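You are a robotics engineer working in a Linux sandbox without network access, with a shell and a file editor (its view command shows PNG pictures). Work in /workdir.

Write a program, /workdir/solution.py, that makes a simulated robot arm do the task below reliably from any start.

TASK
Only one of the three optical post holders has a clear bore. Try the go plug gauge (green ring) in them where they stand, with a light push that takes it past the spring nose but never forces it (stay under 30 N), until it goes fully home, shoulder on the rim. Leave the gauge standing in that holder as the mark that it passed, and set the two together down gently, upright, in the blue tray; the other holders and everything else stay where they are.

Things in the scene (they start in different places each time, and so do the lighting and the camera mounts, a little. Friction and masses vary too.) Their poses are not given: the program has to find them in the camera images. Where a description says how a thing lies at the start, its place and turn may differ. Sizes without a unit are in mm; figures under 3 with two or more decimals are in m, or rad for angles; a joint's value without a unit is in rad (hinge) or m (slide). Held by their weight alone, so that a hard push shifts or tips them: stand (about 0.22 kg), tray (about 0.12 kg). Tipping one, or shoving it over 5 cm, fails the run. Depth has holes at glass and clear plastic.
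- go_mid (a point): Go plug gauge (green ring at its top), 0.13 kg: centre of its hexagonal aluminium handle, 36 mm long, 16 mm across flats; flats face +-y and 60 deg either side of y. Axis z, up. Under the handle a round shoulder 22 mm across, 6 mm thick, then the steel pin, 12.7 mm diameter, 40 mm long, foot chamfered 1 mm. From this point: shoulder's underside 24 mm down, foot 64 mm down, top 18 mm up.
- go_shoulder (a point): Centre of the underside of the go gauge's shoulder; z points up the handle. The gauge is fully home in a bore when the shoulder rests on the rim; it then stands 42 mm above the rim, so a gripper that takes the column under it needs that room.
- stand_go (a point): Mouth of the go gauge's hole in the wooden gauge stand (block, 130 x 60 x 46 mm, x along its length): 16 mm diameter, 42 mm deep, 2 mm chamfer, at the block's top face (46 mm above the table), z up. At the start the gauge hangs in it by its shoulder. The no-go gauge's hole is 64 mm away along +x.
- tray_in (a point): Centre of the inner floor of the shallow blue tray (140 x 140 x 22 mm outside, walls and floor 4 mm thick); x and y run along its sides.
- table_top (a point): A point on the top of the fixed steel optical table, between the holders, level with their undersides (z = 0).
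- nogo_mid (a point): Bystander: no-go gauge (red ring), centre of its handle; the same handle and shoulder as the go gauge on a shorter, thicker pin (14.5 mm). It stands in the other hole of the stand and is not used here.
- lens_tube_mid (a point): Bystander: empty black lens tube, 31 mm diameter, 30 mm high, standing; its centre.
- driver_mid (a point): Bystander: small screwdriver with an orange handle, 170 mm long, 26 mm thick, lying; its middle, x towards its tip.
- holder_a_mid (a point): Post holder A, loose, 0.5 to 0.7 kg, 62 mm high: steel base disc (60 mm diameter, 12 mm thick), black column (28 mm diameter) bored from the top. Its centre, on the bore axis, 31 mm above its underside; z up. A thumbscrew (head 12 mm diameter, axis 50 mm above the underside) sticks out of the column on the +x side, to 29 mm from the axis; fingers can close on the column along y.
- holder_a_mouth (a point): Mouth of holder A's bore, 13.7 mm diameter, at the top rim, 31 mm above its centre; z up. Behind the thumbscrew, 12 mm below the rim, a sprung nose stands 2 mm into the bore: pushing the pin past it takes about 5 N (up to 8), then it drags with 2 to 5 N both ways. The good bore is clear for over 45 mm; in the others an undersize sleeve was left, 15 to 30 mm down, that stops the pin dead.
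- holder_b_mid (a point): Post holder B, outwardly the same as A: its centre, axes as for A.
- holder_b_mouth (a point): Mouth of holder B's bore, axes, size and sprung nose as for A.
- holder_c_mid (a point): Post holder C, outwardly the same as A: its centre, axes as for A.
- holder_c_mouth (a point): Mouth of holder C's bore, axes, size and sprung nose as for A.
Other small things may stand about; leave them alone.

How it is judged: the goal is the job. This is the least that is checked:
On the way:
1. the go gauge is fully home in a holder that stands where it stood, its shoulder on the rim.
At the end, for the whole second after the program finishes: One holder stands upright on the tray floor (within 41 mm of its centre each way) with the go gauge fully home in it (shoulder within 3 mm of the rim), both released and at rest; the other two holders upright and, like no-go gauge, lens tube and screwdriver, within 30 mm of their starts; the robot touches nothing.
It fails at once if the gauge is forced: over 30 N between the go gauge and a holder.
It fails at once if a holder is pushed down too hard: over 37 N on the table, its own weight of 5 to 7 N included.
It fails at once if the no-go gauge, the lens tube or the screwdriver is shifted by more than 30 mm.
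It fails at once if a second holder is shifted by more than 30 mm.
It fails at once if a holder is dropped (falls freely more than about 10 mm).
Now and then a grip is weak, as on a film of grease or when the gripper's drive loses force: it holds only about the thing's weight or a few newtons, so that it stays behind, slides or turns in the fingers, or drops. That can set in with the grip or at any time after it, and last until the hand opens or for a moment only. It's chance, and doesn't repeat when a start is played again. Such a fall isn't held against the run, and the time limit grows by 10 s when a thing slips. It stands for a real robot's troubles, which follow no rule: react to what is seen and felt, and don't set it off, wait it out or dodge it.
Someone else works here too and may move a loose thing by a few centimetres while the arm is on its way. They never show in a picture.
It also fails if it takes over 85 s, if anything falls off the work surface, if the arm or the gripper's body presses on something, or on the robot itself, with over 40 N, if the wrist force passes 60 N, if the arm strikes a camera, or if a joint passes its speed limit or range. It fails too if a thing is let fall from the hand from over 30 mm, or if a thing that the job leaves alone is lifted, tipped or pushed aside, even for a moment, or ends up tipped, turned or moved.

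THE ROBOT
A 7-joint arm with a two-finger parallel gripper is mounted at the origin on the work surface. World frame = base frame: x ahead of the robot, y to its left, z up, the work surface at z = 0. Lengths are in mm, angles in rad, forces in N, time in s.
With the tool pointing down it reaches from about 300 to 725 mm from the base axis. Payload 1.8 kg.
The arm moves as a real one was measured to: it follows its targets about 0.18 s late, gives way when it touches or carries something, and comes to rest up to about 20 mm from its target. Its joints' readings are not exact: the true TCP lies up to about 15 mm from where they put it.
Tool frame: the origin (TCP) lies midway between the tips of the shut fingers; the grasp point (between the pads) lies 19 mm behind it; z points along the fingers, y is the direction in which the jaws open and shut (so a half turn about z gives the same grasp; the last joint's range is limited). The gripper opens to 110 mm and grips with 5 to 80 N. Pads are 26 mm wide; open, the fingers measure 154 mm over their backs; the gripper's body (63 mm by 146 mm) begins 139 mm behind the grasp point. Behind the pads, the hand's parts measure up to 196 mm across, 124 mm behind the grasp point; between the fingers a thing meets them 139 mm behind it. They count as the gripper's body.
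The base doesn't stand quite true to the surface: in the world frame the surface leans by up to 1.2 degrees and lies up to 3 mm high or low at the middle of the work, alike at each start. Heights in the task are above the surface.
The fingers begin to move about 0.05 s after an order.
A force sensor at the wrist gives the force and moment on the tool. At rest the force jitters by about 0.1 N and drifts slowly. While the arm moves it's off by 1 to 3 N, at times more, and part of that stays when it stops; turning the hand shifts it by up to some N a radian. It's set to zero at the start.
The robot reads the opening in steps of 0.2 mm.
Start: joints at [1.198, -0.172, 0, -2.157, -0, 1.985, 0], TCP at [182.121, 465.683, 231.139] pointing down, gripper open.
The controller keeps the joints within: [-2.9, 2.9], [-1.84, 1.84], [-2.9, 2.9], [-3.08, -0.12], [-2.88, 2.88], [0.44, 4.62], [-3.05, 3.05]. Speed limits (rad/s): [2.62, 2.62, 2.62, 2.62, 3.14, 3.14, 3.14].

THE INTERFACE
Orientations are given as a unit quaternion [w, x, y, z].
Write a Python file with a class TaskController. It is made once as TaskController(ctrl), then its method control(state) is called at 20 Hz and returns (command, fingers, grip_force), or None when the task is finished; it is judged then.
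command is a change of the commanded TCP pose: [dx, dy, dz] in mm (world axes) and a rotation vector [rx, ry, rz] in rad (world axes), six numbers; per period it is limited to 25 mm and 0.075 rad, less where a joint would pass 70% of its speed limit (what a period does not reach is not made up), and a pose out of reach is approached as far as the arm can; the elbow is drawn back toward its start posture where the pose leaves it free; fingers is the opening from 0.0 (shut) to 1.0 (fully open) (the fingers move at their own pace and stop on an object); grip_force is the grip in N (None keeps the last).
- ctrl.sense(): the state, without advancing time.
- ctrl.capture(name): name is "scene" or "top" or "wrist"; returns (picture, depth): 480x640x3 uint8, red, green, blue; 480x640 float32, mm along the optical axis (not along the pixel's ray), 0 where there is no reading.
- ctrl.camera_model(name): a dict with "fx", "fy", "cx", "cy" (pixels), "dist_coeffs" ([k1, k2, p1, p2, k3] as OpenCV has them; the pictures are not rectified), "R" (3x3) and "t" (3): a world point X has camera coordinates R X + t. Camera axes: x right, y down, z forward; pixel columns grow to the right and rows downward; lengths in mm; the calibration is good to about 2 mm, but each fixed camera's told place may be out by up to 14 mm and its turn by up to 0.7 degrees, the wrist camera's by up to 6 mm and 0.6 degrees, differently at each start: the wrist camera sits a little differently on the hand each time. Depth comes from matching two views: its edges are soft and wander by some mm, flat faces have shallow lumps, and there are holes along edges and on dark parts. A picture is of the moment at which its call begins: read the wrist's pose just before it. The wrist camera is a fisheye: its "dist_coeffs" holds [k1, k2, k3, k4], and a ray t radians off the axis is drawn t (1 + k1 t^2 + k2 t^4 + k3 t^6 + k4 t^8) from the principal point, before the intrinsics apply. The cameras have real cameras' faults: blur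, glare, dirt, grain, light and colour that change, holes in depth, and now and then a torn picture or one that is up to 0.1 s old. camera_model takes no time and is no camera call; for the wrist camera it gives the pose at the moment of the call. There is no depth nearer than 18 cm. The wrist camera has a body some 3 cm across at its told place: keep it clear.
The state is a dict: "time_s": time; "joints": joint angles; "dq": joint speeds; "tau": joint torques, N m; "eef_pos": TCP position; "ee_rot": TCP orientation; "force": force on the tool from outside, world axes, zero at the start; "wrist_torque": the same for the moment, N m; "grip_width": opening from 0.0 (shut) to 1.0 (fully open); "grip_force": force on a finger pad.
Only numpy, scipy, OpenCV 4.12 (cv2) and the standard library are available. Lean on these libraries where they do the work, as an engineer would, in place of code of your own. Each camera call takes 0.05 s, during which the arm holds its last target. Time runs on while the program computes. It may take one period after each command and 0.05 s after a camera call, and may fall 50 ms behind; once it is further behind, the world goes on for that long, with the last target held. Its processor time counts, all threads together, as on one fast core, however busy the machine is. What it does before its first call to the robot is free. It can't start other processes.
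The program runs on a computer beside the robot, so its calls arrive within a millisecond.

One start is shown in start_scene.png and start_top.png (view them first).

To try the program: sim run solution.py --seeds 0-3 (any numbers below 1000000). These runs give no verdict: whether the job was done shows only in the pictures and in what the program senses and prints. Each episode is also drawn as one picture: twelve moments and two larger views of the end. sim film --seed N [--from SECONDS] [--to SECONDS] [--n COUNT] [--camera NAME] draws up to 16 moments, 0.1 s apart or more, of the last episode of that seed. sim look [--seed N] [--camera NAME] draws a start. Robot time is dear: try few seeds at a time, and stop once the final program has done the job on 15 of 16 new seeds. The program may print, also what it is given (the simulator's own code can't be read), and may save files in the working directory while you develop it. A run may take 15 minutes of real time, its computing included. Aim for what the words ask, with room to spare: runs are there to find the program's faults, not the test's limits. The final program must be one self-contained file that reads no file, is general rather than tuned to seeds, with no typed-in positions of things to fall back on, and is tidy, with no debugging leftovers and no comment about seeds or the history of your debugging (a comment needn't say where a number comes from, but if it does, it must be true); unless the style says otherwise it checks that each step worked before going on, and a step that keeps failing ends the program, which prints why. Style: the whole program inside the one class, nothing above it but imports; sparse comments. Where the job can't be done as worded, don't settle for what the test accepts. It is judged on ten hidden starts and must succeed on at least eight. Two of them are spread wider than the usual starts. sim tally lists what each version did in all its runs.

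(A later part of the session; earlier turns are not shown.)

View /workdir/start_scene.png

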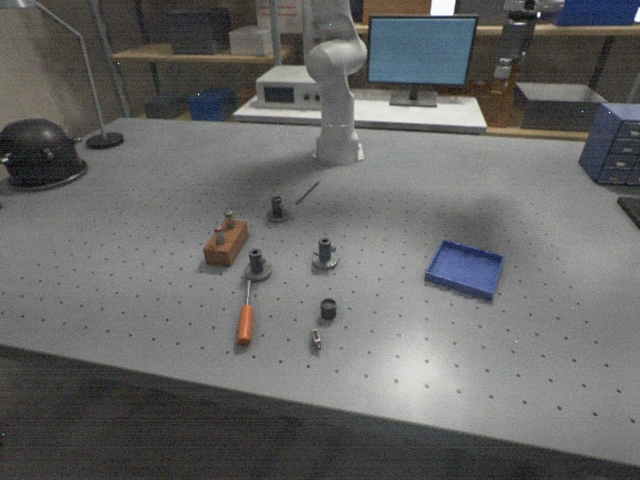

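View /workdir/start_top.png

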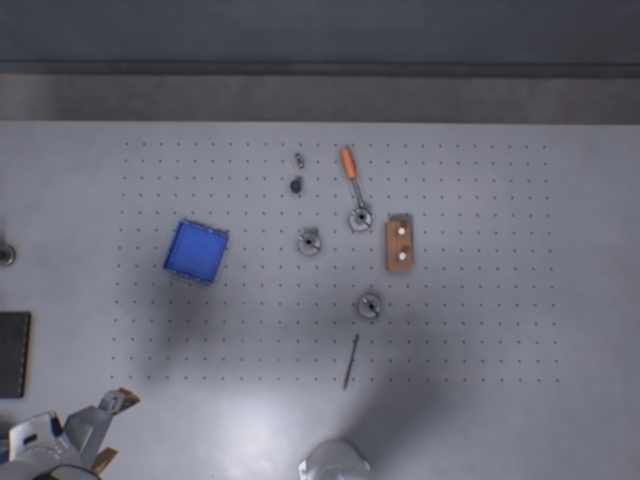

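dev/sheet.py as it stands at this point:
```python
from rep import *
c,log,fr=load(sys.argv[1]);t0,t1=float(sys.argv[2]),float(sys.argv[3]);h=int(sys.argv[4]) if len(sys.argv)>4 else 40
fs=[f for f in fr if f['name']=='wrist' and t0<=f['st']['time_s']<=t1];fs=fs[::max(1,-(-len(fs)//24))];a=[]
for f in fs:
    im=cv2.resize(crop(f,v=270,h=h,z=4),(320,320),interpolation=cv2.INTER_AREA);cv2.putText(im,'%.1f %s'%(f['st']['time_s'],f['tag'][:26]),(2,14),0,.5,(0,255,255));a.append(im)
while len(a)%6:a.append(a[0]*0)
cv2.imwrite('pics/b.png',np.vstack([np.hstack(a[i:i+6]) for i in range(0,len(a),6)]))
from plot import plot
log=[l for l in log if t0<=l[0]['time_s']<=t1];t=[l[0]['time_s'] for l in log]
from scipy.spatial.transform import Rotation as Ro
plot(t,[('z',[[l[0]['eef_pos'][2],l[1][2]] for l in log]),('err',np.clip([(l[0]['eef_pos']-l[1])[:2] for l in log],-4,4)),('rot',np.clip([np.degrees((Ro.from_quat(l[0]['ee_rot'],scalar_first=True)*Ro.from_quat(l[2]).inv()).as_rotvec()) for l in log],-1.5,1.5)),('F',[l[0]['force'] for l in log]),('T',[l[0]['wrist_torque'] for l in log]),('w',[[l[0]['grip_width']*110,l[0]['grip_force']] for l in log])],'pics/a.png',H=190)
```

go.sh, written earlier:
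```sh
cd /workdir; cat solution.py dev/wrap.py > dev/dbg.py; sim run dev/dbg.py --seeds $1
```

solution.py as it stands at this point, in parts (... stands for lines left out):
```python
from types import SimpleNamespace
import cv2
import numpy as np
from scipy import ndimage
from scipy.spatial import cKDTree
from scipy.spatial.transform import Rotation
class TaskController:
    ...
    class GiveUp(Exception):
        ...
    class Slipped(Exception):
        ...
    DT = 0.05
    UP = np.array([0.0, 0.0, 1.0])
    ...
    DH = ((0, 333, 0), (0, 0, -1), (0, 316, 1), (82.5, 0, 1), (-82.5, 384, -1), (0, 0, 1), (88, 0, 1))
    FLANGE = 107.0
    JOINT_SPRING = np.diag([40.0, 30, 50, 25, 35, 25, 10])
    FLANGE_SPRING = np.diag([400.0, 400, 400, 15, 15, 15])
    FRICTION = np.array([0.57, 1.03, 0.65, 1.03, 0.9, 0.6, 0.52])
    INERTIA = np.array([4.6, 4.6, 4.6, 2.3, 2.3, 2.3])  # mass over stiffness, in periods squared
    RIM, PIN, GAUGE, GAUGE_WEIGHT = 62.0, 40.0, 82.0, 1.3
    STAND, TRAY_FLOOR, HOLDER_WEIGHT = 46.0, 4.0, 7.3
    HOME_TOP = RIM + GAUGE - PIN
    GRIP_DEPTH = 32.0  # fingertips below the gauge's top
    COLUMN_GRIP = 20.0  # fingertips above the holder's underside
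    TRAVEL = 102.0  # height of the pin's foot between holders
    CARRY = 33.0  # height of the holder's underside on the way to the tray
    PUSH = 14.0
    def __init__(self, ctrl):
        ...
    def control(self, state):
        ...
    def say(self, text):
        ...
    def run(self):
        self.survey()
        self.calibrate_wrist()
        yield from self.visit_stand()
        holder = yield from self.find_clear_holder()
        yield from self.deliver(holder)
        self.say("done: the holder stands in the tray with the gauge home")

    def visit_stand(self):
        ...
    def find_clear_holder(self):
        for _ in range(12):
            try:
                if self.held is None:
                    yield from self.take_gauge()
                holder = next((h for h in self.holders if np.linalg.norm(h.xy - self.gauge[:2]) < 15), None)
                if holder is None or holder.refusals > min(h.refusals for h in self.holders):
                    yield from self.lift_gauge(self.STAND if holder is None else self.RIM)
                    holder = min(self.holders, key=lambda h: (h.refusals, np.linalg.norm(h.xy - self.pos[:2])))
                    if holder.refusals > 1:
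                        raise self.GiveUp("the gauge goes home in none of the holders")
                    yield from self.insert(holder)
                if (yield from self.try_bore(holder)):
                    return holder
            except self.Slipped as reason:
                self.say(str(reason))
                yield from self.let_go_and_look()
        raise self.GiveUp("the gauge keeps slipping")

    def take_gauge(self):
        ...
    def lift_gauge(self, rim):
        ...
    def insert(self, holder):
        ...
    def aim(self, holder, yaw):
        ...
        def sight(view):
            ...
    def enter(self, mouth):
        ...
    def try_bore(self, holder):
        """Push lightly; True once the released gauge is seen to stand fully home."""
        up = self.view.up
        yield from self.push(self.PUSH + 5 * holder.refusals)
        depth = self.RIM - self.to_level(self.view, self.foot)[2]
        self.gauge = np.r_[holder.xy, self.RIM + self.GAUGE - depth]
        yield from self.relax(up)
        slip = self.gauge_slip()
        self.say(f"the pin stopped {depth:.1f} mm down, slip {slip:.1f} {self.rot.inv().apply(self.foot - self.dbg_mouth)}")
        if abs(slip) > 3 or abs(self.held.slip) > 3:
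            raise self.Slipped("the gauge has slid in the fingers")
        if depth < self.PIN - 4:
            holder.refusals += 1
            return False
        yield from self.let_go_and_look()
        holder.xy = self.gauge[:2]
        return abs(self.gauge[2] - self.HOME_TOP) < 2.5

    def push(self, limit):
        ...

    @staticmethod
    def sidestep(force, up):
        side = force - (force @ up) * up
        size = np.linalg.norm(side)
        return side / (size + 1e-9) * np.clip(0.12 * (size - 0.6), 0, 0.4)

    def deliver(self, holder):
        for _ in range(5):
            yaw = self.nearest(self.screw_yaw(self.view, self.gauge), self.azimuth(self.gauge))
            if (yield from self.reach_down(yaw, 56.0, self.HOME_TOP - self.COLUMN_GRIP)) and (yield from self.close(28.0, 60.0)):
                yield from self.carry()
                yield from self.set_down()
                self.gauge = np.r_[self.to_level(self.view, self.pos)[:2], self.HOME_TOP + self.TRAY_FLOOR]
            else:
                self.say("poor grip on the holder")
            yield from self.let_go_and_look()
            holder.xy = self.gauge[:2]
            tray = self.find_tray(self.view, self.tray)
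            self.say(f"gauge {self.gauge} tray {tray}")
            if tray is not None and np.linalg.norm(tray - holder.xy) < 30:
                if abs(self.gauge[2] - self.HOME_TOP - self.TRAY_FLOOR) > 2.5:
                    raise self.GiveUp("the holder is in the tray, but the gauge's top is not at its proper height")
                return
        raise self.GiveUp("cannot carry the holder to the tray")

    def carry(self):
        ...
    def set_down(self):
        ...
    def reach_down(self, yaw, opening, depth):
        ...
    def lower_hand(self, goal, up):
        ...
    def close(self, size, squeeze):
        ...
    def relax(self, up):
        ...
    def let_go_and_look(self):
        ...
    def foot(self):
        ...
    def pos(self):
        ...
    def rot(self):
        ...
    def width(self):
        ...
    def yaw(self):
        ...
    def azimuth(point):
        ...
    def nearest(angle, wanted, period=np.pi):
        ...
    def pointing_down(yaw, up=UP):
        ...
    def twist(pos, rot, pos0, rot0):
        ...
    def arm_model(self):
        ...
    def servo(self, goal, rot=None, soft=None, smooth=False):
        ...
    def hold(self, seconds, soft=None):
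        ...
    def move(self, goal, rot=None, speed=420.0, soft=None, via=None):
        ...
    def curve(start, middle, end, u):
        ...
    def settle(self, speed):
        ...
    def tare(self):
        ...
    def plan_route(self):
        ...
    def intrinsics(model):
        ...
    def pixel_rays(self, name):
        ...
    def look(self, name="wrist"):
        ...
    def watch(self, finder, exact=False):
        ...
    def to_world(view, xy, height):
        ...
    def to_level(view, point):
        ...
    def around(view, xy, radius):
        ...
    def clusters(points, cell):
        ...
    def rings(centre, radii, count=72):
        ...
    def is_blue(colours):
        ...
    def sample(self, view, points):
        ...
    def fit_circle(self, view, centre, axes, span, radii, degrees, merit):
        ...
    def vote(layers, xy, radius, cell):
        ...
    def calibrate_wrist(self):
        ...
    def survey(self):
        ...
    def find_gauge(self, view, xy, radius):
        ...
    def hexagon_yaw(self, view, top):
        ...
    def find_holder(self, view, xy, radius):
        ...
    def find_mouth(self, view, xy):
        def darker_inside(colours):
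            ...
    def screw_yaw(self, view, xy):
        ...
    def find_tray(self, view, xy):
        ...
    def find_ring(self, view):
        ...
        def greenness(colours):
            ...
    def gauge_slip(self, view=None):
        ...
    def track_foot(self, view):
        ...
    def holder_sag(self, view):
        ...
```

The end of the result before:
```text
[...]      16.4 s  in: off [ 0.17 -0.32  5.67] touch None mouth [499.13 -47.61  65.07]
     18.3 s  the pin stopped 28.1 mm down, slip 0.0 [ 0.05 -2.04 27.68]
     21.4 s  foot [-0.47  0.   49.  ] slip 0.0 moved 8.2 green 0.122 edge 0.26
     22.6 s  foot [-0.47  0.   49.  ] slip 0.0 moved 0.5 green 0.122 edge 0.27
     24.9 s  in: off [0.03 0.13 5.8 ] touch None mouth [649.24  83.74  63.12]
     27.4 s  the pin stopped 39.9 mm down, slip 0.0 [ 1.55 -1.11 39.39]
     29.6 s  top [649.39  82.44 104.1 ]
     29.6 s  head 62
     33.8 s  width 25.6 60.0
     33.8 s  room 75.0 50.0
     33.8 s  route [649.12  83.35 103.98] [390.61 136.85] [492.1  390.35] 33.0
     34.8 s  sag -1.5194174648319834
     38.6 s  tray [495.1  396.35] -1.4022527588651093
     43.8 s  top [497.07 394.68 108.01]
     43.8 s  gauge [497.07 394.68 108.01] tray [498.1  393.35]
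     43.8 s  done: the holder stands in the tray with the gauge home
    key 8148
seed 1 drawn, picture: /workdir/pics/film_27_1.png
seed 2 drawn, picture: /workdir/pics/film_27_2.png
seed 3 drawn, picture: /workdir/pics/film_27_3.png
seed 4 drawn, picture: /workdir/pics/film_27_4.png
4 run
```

```bash
cd /workdir; python3 dev/sheet.py 7528 6 26
```

View /workdir/pics/b.png

View /workdir/pics/a.png

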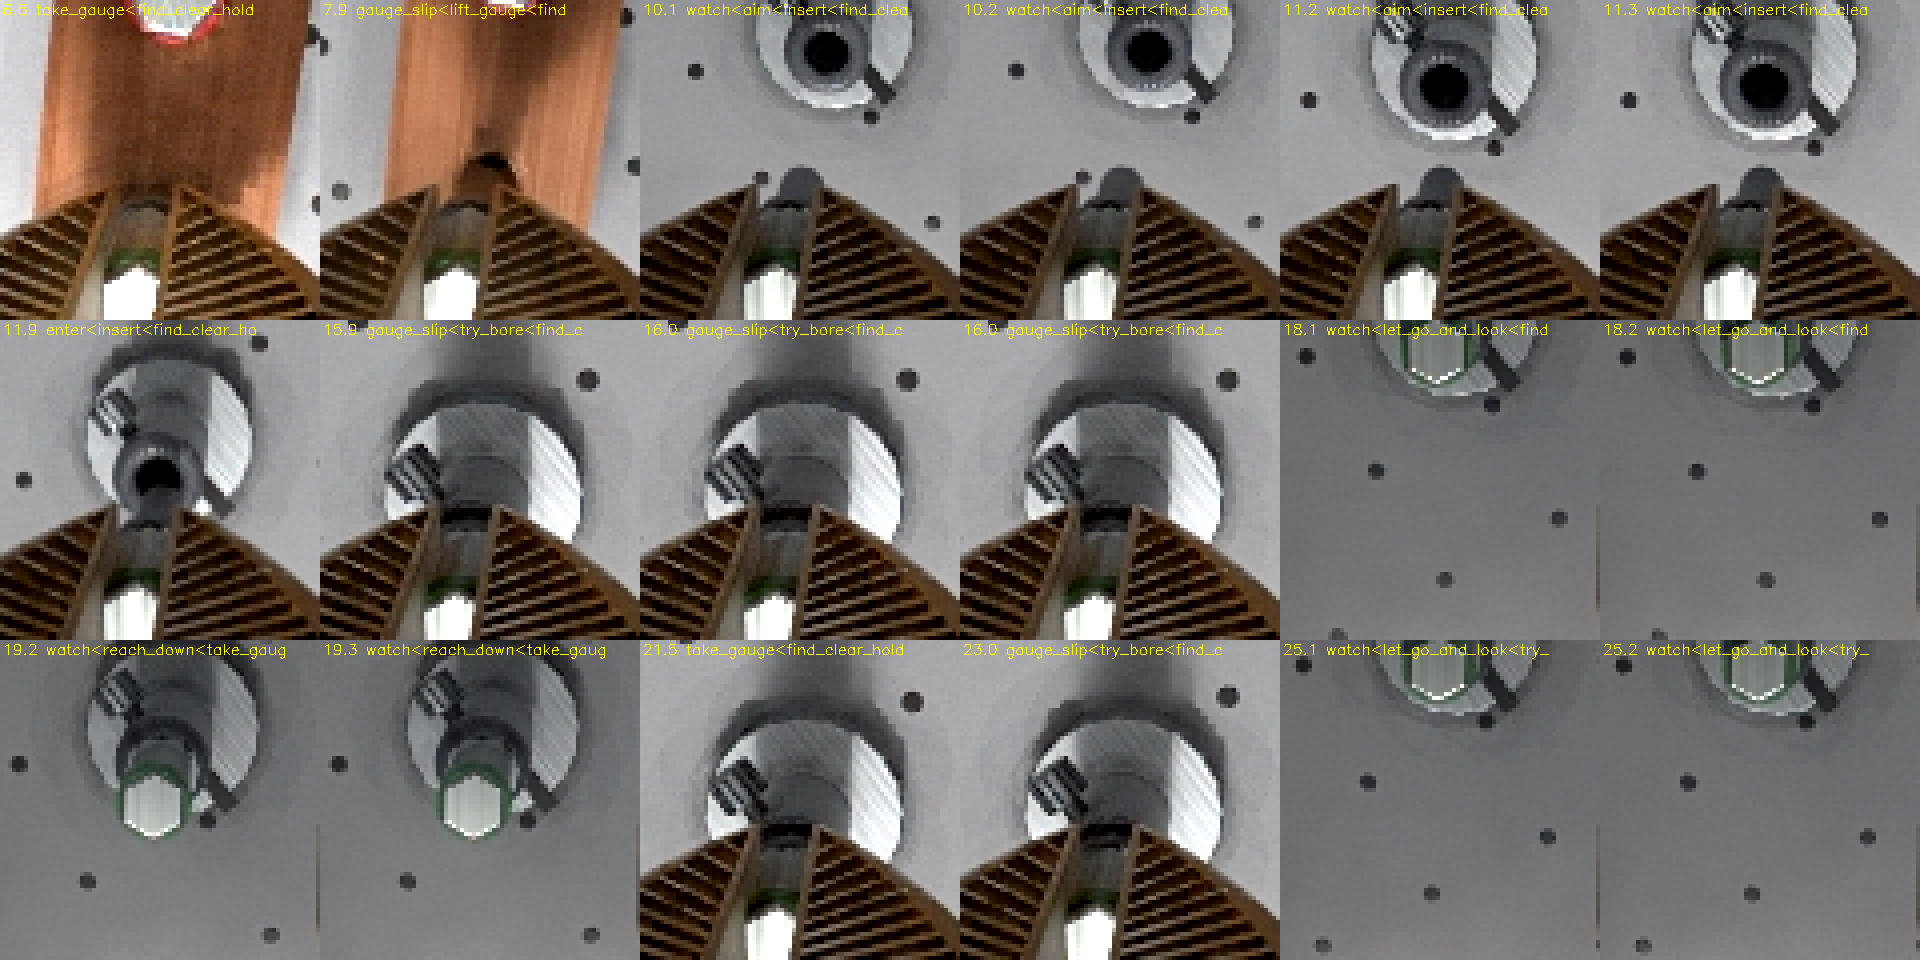

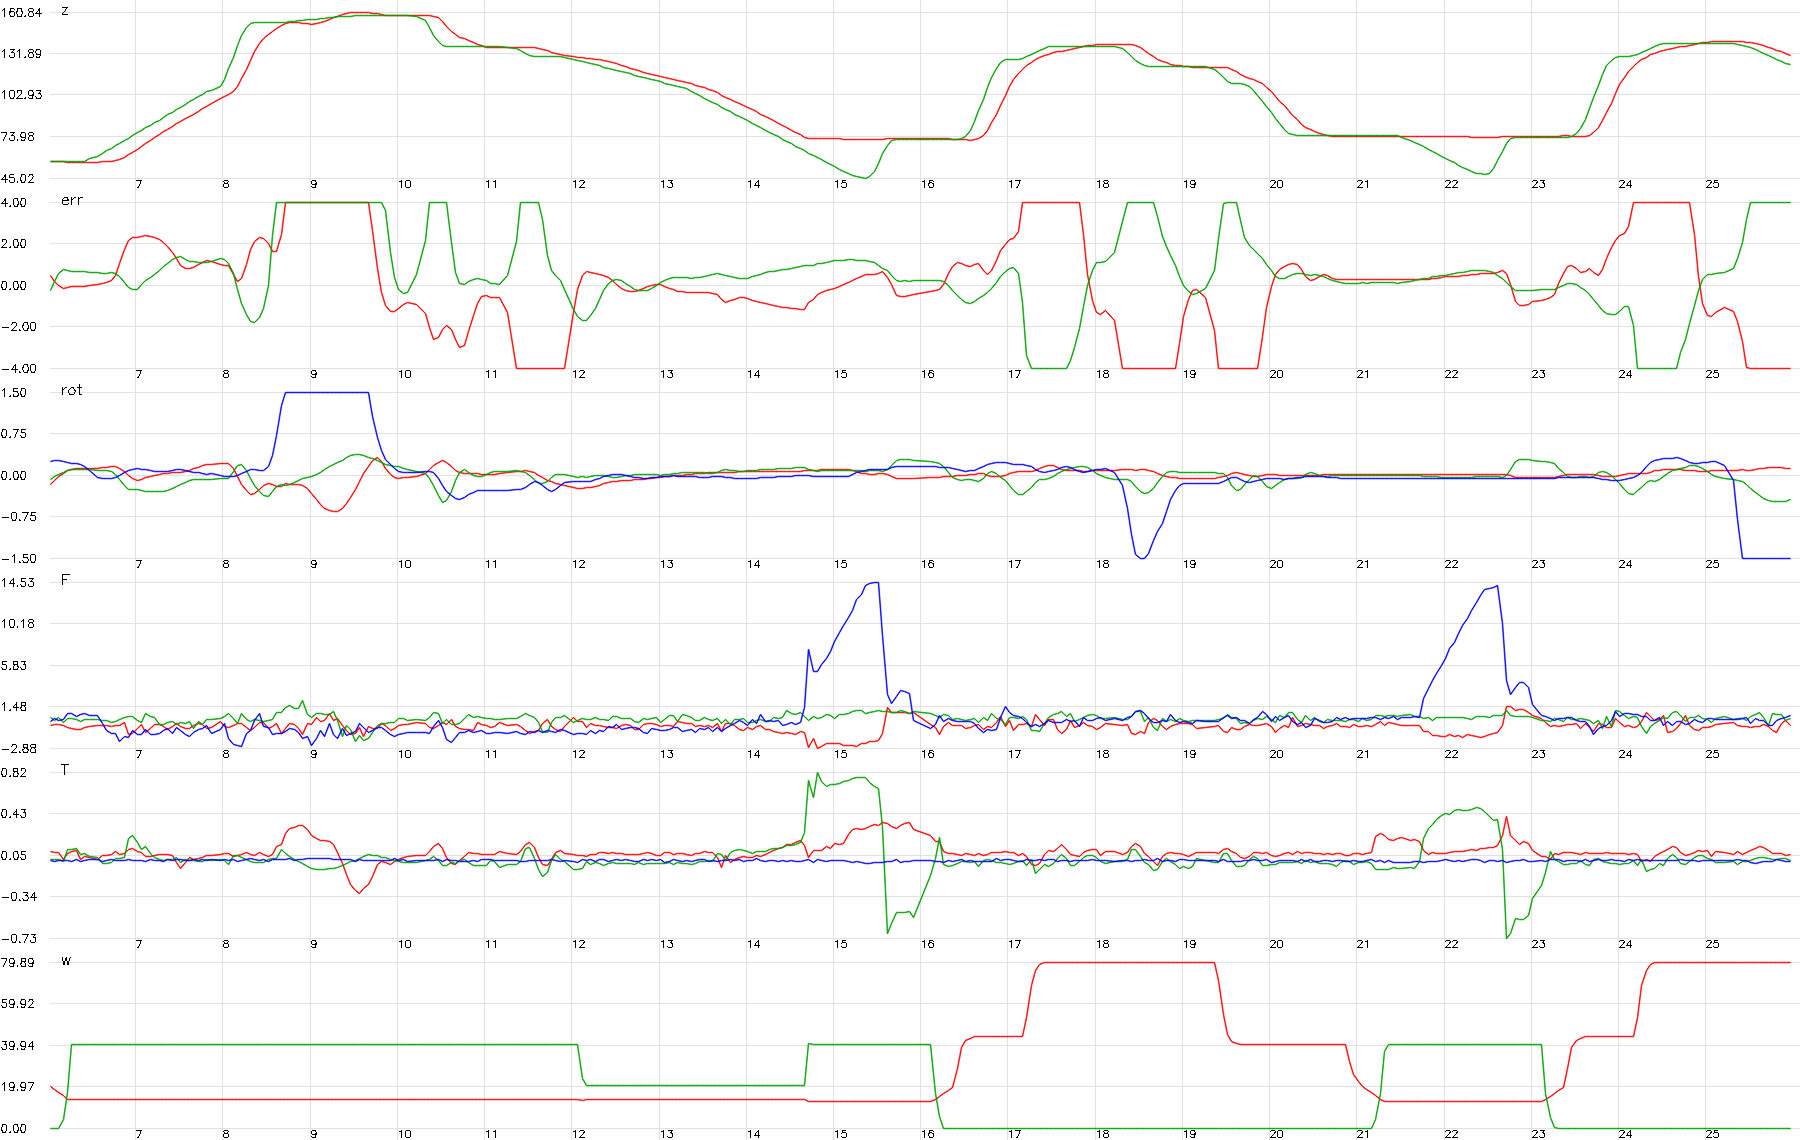

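```bash
cd /workdir; python3 - <<'E'
s=open('solution.py').read()
s=s.replace("""                if self.held is None:
                    yield from self.take_gauge()
                holder = next((h for h in self.holders if np.linalg.norm(h.xy - self.gauge[:2]) < 15), None)
""","""                holder = next((h for h in self.holders if np.linalg.norm(h.xy - self.gauge[:2]) < 25), None)
                if self.held is None:
                    if holder is not None and abs(self.gauge[2] - self.HOME_TOP) < 2.5:
                        return self.say("the gauge is fully home")
                    yield from self.take_gauge()
""").replace("""                if (yield from self.try_bore(holder)):
                    return holder
""","""                yield from self.try_bore(holder)
""").replace("""        holder = yield from self.find_clear_holder()
        yield from self.deliver(holder)""","""        yield from self.find_clear_holder()
        yield from self.deliver()""").replace("def deliver(self, holder)","def deliver(self)").replace("""            holder.xy = self.gauge[:2]
            tray =""","""            tray =""").replace("tray - holder.xy) < 30","tray - self.gauge[:2]) < 30")
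s=s.replace("""            holder.refusals += 1
            return False
        yield from self.let_go_and_look()
        holder.xy = self.gauge[:2]
        return abs(self.gauge[2] - self.HOME_TOP) < 2.5
""","""            holder.refusals += 1
        else:
            yield from self.let_go_and_look()
""").replace("Push lightly; True once the released gauge is seen to stand fully home.","Push lightly, and let go if the gauge seems home.")
open('solution.py','w').write(s)
E
sh dev/go.sh 5-14 > out.txt; grep -v -E "drawn| foot | head |route|shift|held|offset" out.txt
```

```text
seed 5: ran (41.18 s, 0.63 s of it while the program computed)
  peaks (forces smoothed over 0.04 s; joint_speed as a share of its limit): {'wrist_N': 14.4, 'joint_speed': 0.4}
  printed:
      7.2 s  width 13.7 40.0
     14.2 s  in: off [-0.24 -0.38  5.32] touch None mouth [ 514.63 -107.65   68.19]
     15.9 s  the pin stopped 19.6 mm down, slip 0.0 [-1.56 -1.45 19.07]
     22.3 s  in: off [-0.05  0.1   5.72] touch None mouth [663.74 -21.26  66.68]
     24.8 s  the pin stopped 41.4 mm down, slip 0.0 [-0.52 -0.97 40.93]
     27.0 s  top [663.79 -23.71 103.39]
     27.0 s  the gauge is fully home
     31.0 s  width 25.4 60.0
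     31.0 s  room 75.0 50.0
     32.0 s  sag 0.06410369075550904
     34.9 s  tray [487.1  292.79] -0.1570861676967228
     39.6 s  top [489.07 289.36 107.34]
     39.6 s  gauge [489.07 289.36 107.34] tray [487.1  289.79]
     39.6 s  done: the holder stands in the tray with the gauge home
    key 8029
seed 6: ran (52.23 s, 0.78 s of it while the program computed)
  peaks (forces smoothed over 0.04 s; joint_speed as a share of its limit): {'wrist_N': 14.52, 'joint_speed': 0.34}
  printed:
      6.0 s  width 13.4 40.0
     13.0 s  in: off [-0.21  0.28  5.54] touch None mouth [514.64 165.82  66.16]
     14.8 s  the pin stopped 18.6 mm down, slip 0.0 [-2.3   2.01 18.1 ]
     20.6 s  in: off [-0.39  0.19  5.05] touch None mouth [632.9  119.34  66.2 ]
     22.8 s  the pin stopped 28.7 mm down, slip 0.0 [-0.73  0.36 28.09]
     33.6 s  in: off [-0.35  0.17  5.8 ] touch None mouth [519.66 -31.55  67.88]
     36.0 s  the pin stopped 40.5 mm down, slip 0.0 [-2.3   1.35 40.18]
     38.2 s  top [519.68 -33.59 104.22]
     38.2 s  the gauge is fully home
     42.2 s  width 25.4 60.0
     42.2 s  room 75.0 50.0
     43.2 s  sag 0.2588012973425471
     45.7 s  tray [ 576.31 -300.14] 0.514867473494327
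     50.5 s  top [ 577.32 -300.73  108.29]
     50.5 s  gauge [ 577.32 -300.73  108.29] tray [ 576.31 -303.14]
     50.5 s  done: the holder stands in the tray with the gauge home
    key 2562
seed 7: ran (42.62 s, 0.62 s of it while the program computed)
  peaks (forces smoothed over 0.04 s; joint_speed as a share of its limit): {'wrist_N': 14.41, 'joint_speed': 0.44}
  printed:
      6.4 s  width 13.4 40.0
     13.8 s  in: off [-0.16 -0.08  5.89] touch None mouth [464.82 241.61  65.41]
     15.9 s  the pin stopped 28.6 mm down, slip 0.0 [-2.57 -1.45 28.19]
     22.6 s  in: off [-0.29  0.16  5.06] touch None mouth [483.62  -1.51  67.23]
     25.1 s  the pin stopped 40.5 mm down, slip 0.0 [-2.9  -1.13 40.19]
     27.2 s  top [482.27  -2.71 104.09]
     27.2 s  the gauge is fully home
     32.1 s  width 25.4 60.0
     32.1 s  room 75.0 50.0
     33.1 s  sag -1.7004605731045856
     36.4 s  tray [ 517.32 -372.42] -1.6428114860079441
     40.9 s  top [ 517.66 -374.34  108.06]
     40.9 s  gauge [ 517.66 -374.34  108.06] tray [ 514.32 -375.42]
     40.9 s  done: the holder stands in the tray with the gauge home
    key 1613
seed 8: ran (37.08 s, 0.88 s of it while the program computed)
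  peaks (forces smoothed over 0.04 s; joint_speed as a share of its limit): {'wrist_N': 14.59, 'joint_speed': 0.45}; upsets: ['tray was moved 16 mm at 27.9 s']
  printed:
      7.9 s  width 13.7 40.0
     15.1 s  in: off [-0.28 -0.08  5.06] touch None mouth [ 426.84 -210.74   70.25]
     17.5 s  the pin stopped 41.6 mm down, slip 0.0 [-2.78 -1.9  41.27]
     19.7 s  top [ 425.05 -212.27  103.73]
     19.7 s  the gauge is fully home
     24.4 s  width 25.4 60.0
     24.4 s  room 75.0 50.0
     25.5 s  sag -1.5958913171357176
     29.7 s  tray [495.16 223.92] -1.6874147089328169
     30.9 s  tray [495.16 223.92] -1.718990579086233
     35.4 s  top [498.28 221.79 107.57]
     35.4 s  gauge [498.28 221.79 107.57] tray [495.16 217.92]
     35.4 s  done: the holder stands in the tray with the gauge home
    key 1714
seed 9: ran (35.73 s, 0.53 s of it while the program computed)
  peaks (forces smoothed over 0.04 s; joint_speed as a share of its limit): {'wrist_N': 14.13, 'joint_speed': 0.44}; upsets: ['tray was moved 22 mm at 27.7 s']
  printed:
      8.8 s  width 13.7 40.0
     16.6 s  in: off [-0.09  0.1   5.7 ] touch None mouth [646.99 -71.04  66.3 ]
     19.0 s  the pin stopped 39.5 mm down, slip 0.0 [-0.27 -1.05 39.02]
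     21.2 s  top [646.51 -73.25 104.51]
     21.2 s  the gauge is fully home
     25.5 s  width 25.4 60.0
     25.5 s  room 63.164163032587545 50.0
     26.6 s  sag -0.37041787925626046
     29.7 s  tray [575.38 259.88] -0.34818703514241456
     34.1 s  top [576.85 254.8  108.53]
     34.1 s  gauge [576.85 254.8  108.53] tray [575.38 256.88]
     34.1 s  done: the holder stands in the tray with the gauge home
    key 8089
seed 10: ran (42.4 s, 0.55 s of it while the program computed)
  peaks (forces smoothed over 0.04 s; joint_speed as a share of its limit): {'wrist_N': 14.51, 'joint_speed': 0.4}
  printed:
      7.0 s  width 13.7 40.0
     13.8 s  in: off [-0.42  0.25  5.64] touch None mouth [ 592.31 -152.58   68.5 ]
     15.5 s  the pin stopped 19.8 mm down, slip 0.0 [-0.96 -0.35 19.22]
     21.4 s  touch [1.01 0.71 1.34]
     23.5 s  in: off [-1.42 -0.68  5.49] touch 21.3583 mouth [688.58 -48.68  67.06]
     26.1 s  the pin stopped 41.7 mm down, slip 0.0 [-0.9  -0.82 41.15]
     28.3 s  top [690.05 -50.33 103.24]
     28.3 s  the gauge is fully home
     32.8 s  width 24.4 60.0
     32.8 s  room 75.0 50.0
     33.8 s  sag 2.8079108453276653
     36.5 s  tray [625.56 205.6 ] 2.6030034090651473
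     40.8 s  top [626.49 204.91 107.16]
     40.8 s  gauge [626.49 204.91 107.16] tray [628.56 205.6 ]
     40.8 s  done: the holder stands in the tray with the gauge home
    key 2952
seed 11: ran (34.33 s, 0.53 s of it while the program computed)
  peaks (forces smoothed over 0.04 s; joint_speed as a share of its limit): {'wrist_N': 14.45, 'joint_speed': 0.39}
  printed:
      6.1 s  width 13.7 40.0
     13.5 s  in: off [-0.24  0.24  5.31] touch None mouth [558.71  83.85  66.38]
     15.9 s  the pin stopped 41.6 mm down, slip 0.0 [-3.   -0.09 41.1 ]
     18.1 s  top [558.64  82.35 103.74]
     18.1 s  the gauge is fully home
     22.4 s  width 25.4 59.9
     22.4 s  room 74.85761217744279 50.0
     23.5 s  sag -0.13515183899532168
     28.1 s  tray [ 438.82 -351.3 ] -0.10717449770338838
     32.8 s  top [ 435.61 -354.87  107.53]
     32.8 s  gauge [ 435.61 -354.87  107.53] tray [ 435.82 -351.3 ]
     32.8 s  done: the holder stands in the tray with the gauge home
    key 5630
seed 12: ran (42.3 s, 0.4 s of it while the program computed)
  peaks (forces smoothed over 0.04 s; joint_speed as a share of its limit): {'wrist_N': 14.52, 'joint_speed': 0.42}
  printed:
      7.8 s  width 13.7 40.0
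     14.9 s  in: off [ 0.1  -0.3   5.38] touch None mouth [661.96 -91.19  66.84]
     16.7 s  the pin stopped 18.4 mm down, slip 0.0 [ 0.24 -1.59 17.78]
     22.9 s  in: off [ 0.74 -0.32  5.46] touch None mouth [557.47  12.1   66.24]
     25.3 s  the pin stopped 37.7 mm down, slip -2.8 [ 0.88 -2.81 37.29]
     27.6 s  top [556.65  11.12 104.09]
     27.6 s  the gauge is fully home
     31.9 s  width 25.6 60.0
     31.9 s  room 75.0 50.0
     33.0 s  sag -1.210437348887214
     36.4 s  tray [444.95 401.08] -1.3104655262768192
     40.9 s  top [446.61 398.94 108.  ]
     40.9 s  gauge [446.61 398.94 108.  ] tray [444.95 398.08]
     40.9 s  done: the holder stands in the tray with the gauge home
    key 1728
seed 13: ran (43.18 s, 0.28 s of it while the program computed)
  peaks (forces smoothed over 0.04 s; joint_speed as a share of its limit): {'wrist_N': 15.05, 'joint_speed': 0.46}; upsets: ['tray was moved 32 mm at 34.7 s']
  printed:
      7.5 s  width 13.7 40.0
     15.7 s  in: off [ 0.   -0.33  5.47] touch None mouth [613.14  -5.61  66.04]
     17.4 s  the pin stopped 18.8 mm down, slip 0.0 [-0.26 -1.57 18.24]
     24.1 s  in: off [-0.15 -0.11  5.84] touch None mouth [443.7   43.41  66.46]
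     26.5 s  the pin stopped 40.9 mm down, slip 0.0 [-0.72 -3.68 40.57]
     28.7 s  top [442.36  42.43 103.71]
     28.7 s  the gauge is fully home
     32.8 s  width 25.4 60.0
     32.8 s  room 75.0 50.0
     33.8 s  sag -1.44575333341687
     37.1 s  tray [418.33 361.62] -1.5225150814004422
     41.7 s  top [420.75 360.01 107.72]
     41.7 s  gauge [420.75 360.01 107.72] tray [421.33 358.62]
     41.7 s  done: the holder stands in the tray with the gauge home
    key 4147
seed 14: ran (61.18 s, 0.42 s of it while the program computed)
  peaks (forces smoothed over 0.04 s; joint_speed as a share of its limit): {'wrist_N': 17.76, 'joint_speed': 0.42}
  printed:
      6.8 s  width 15.4 4.5
      6.8 s  poor grip on the gauge
      9.0 s  top [ 474.05 -336.82   87.27]
     12.3 s  width 13.2 29.6
     19.1 s  in: off [ 0.13 -0.37  5.69] touch None mouth [478.19 -97.96  68.45]
     21.6 s  the pin stopped 28.1 mm down, slip -10.7 [-1.54 -2.01 27.38]
     21.6 s  the gauge has slid in the fingers
     23.8 s  top [476.19 -98.69 125.  ]
     27.1 s  width 12.7 40.0
     28.5 s  the pin stopped 19.9 mm down, slip 0.0 [-5.02 -2.18 19.45]
     34.6 s  in: off [-0.06  0.08  5.16] touch None mouth [ 618.52 -112.15   67.93]
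     36.7 s  the pin stopped 29.9 mm down, slip 0.0 [-1.3  -1.27 29.2 ]
     43.2 s  in: off [-0.16 -0.14  5.63] touch None mouth [566.43  44.34  66.7 ]
     45.7 s  the pin stopped 41.9 mm down, slip 0.0 [-0.5  -1.76 41.33]
     47.9 s  top [566.75  43.54 102.98]
     47.9 s  the gauge is fully home
     51.9 s  width 24.4 60.0
     51.9 s  room 75.0 50.0
     52.9 s  sag -0.15971994431913927
     55.0 s  tray [603.02 229.17] -0.08369628455586842
     59.7 s  top [604.05 226.98 106.94]
     59.7 s  gauge [604.05 226.98 106.94] tray [603.02 226.17]
     59.7 s  done: the holder stands in the tray with the gauge home
    key 5825
10 run
```

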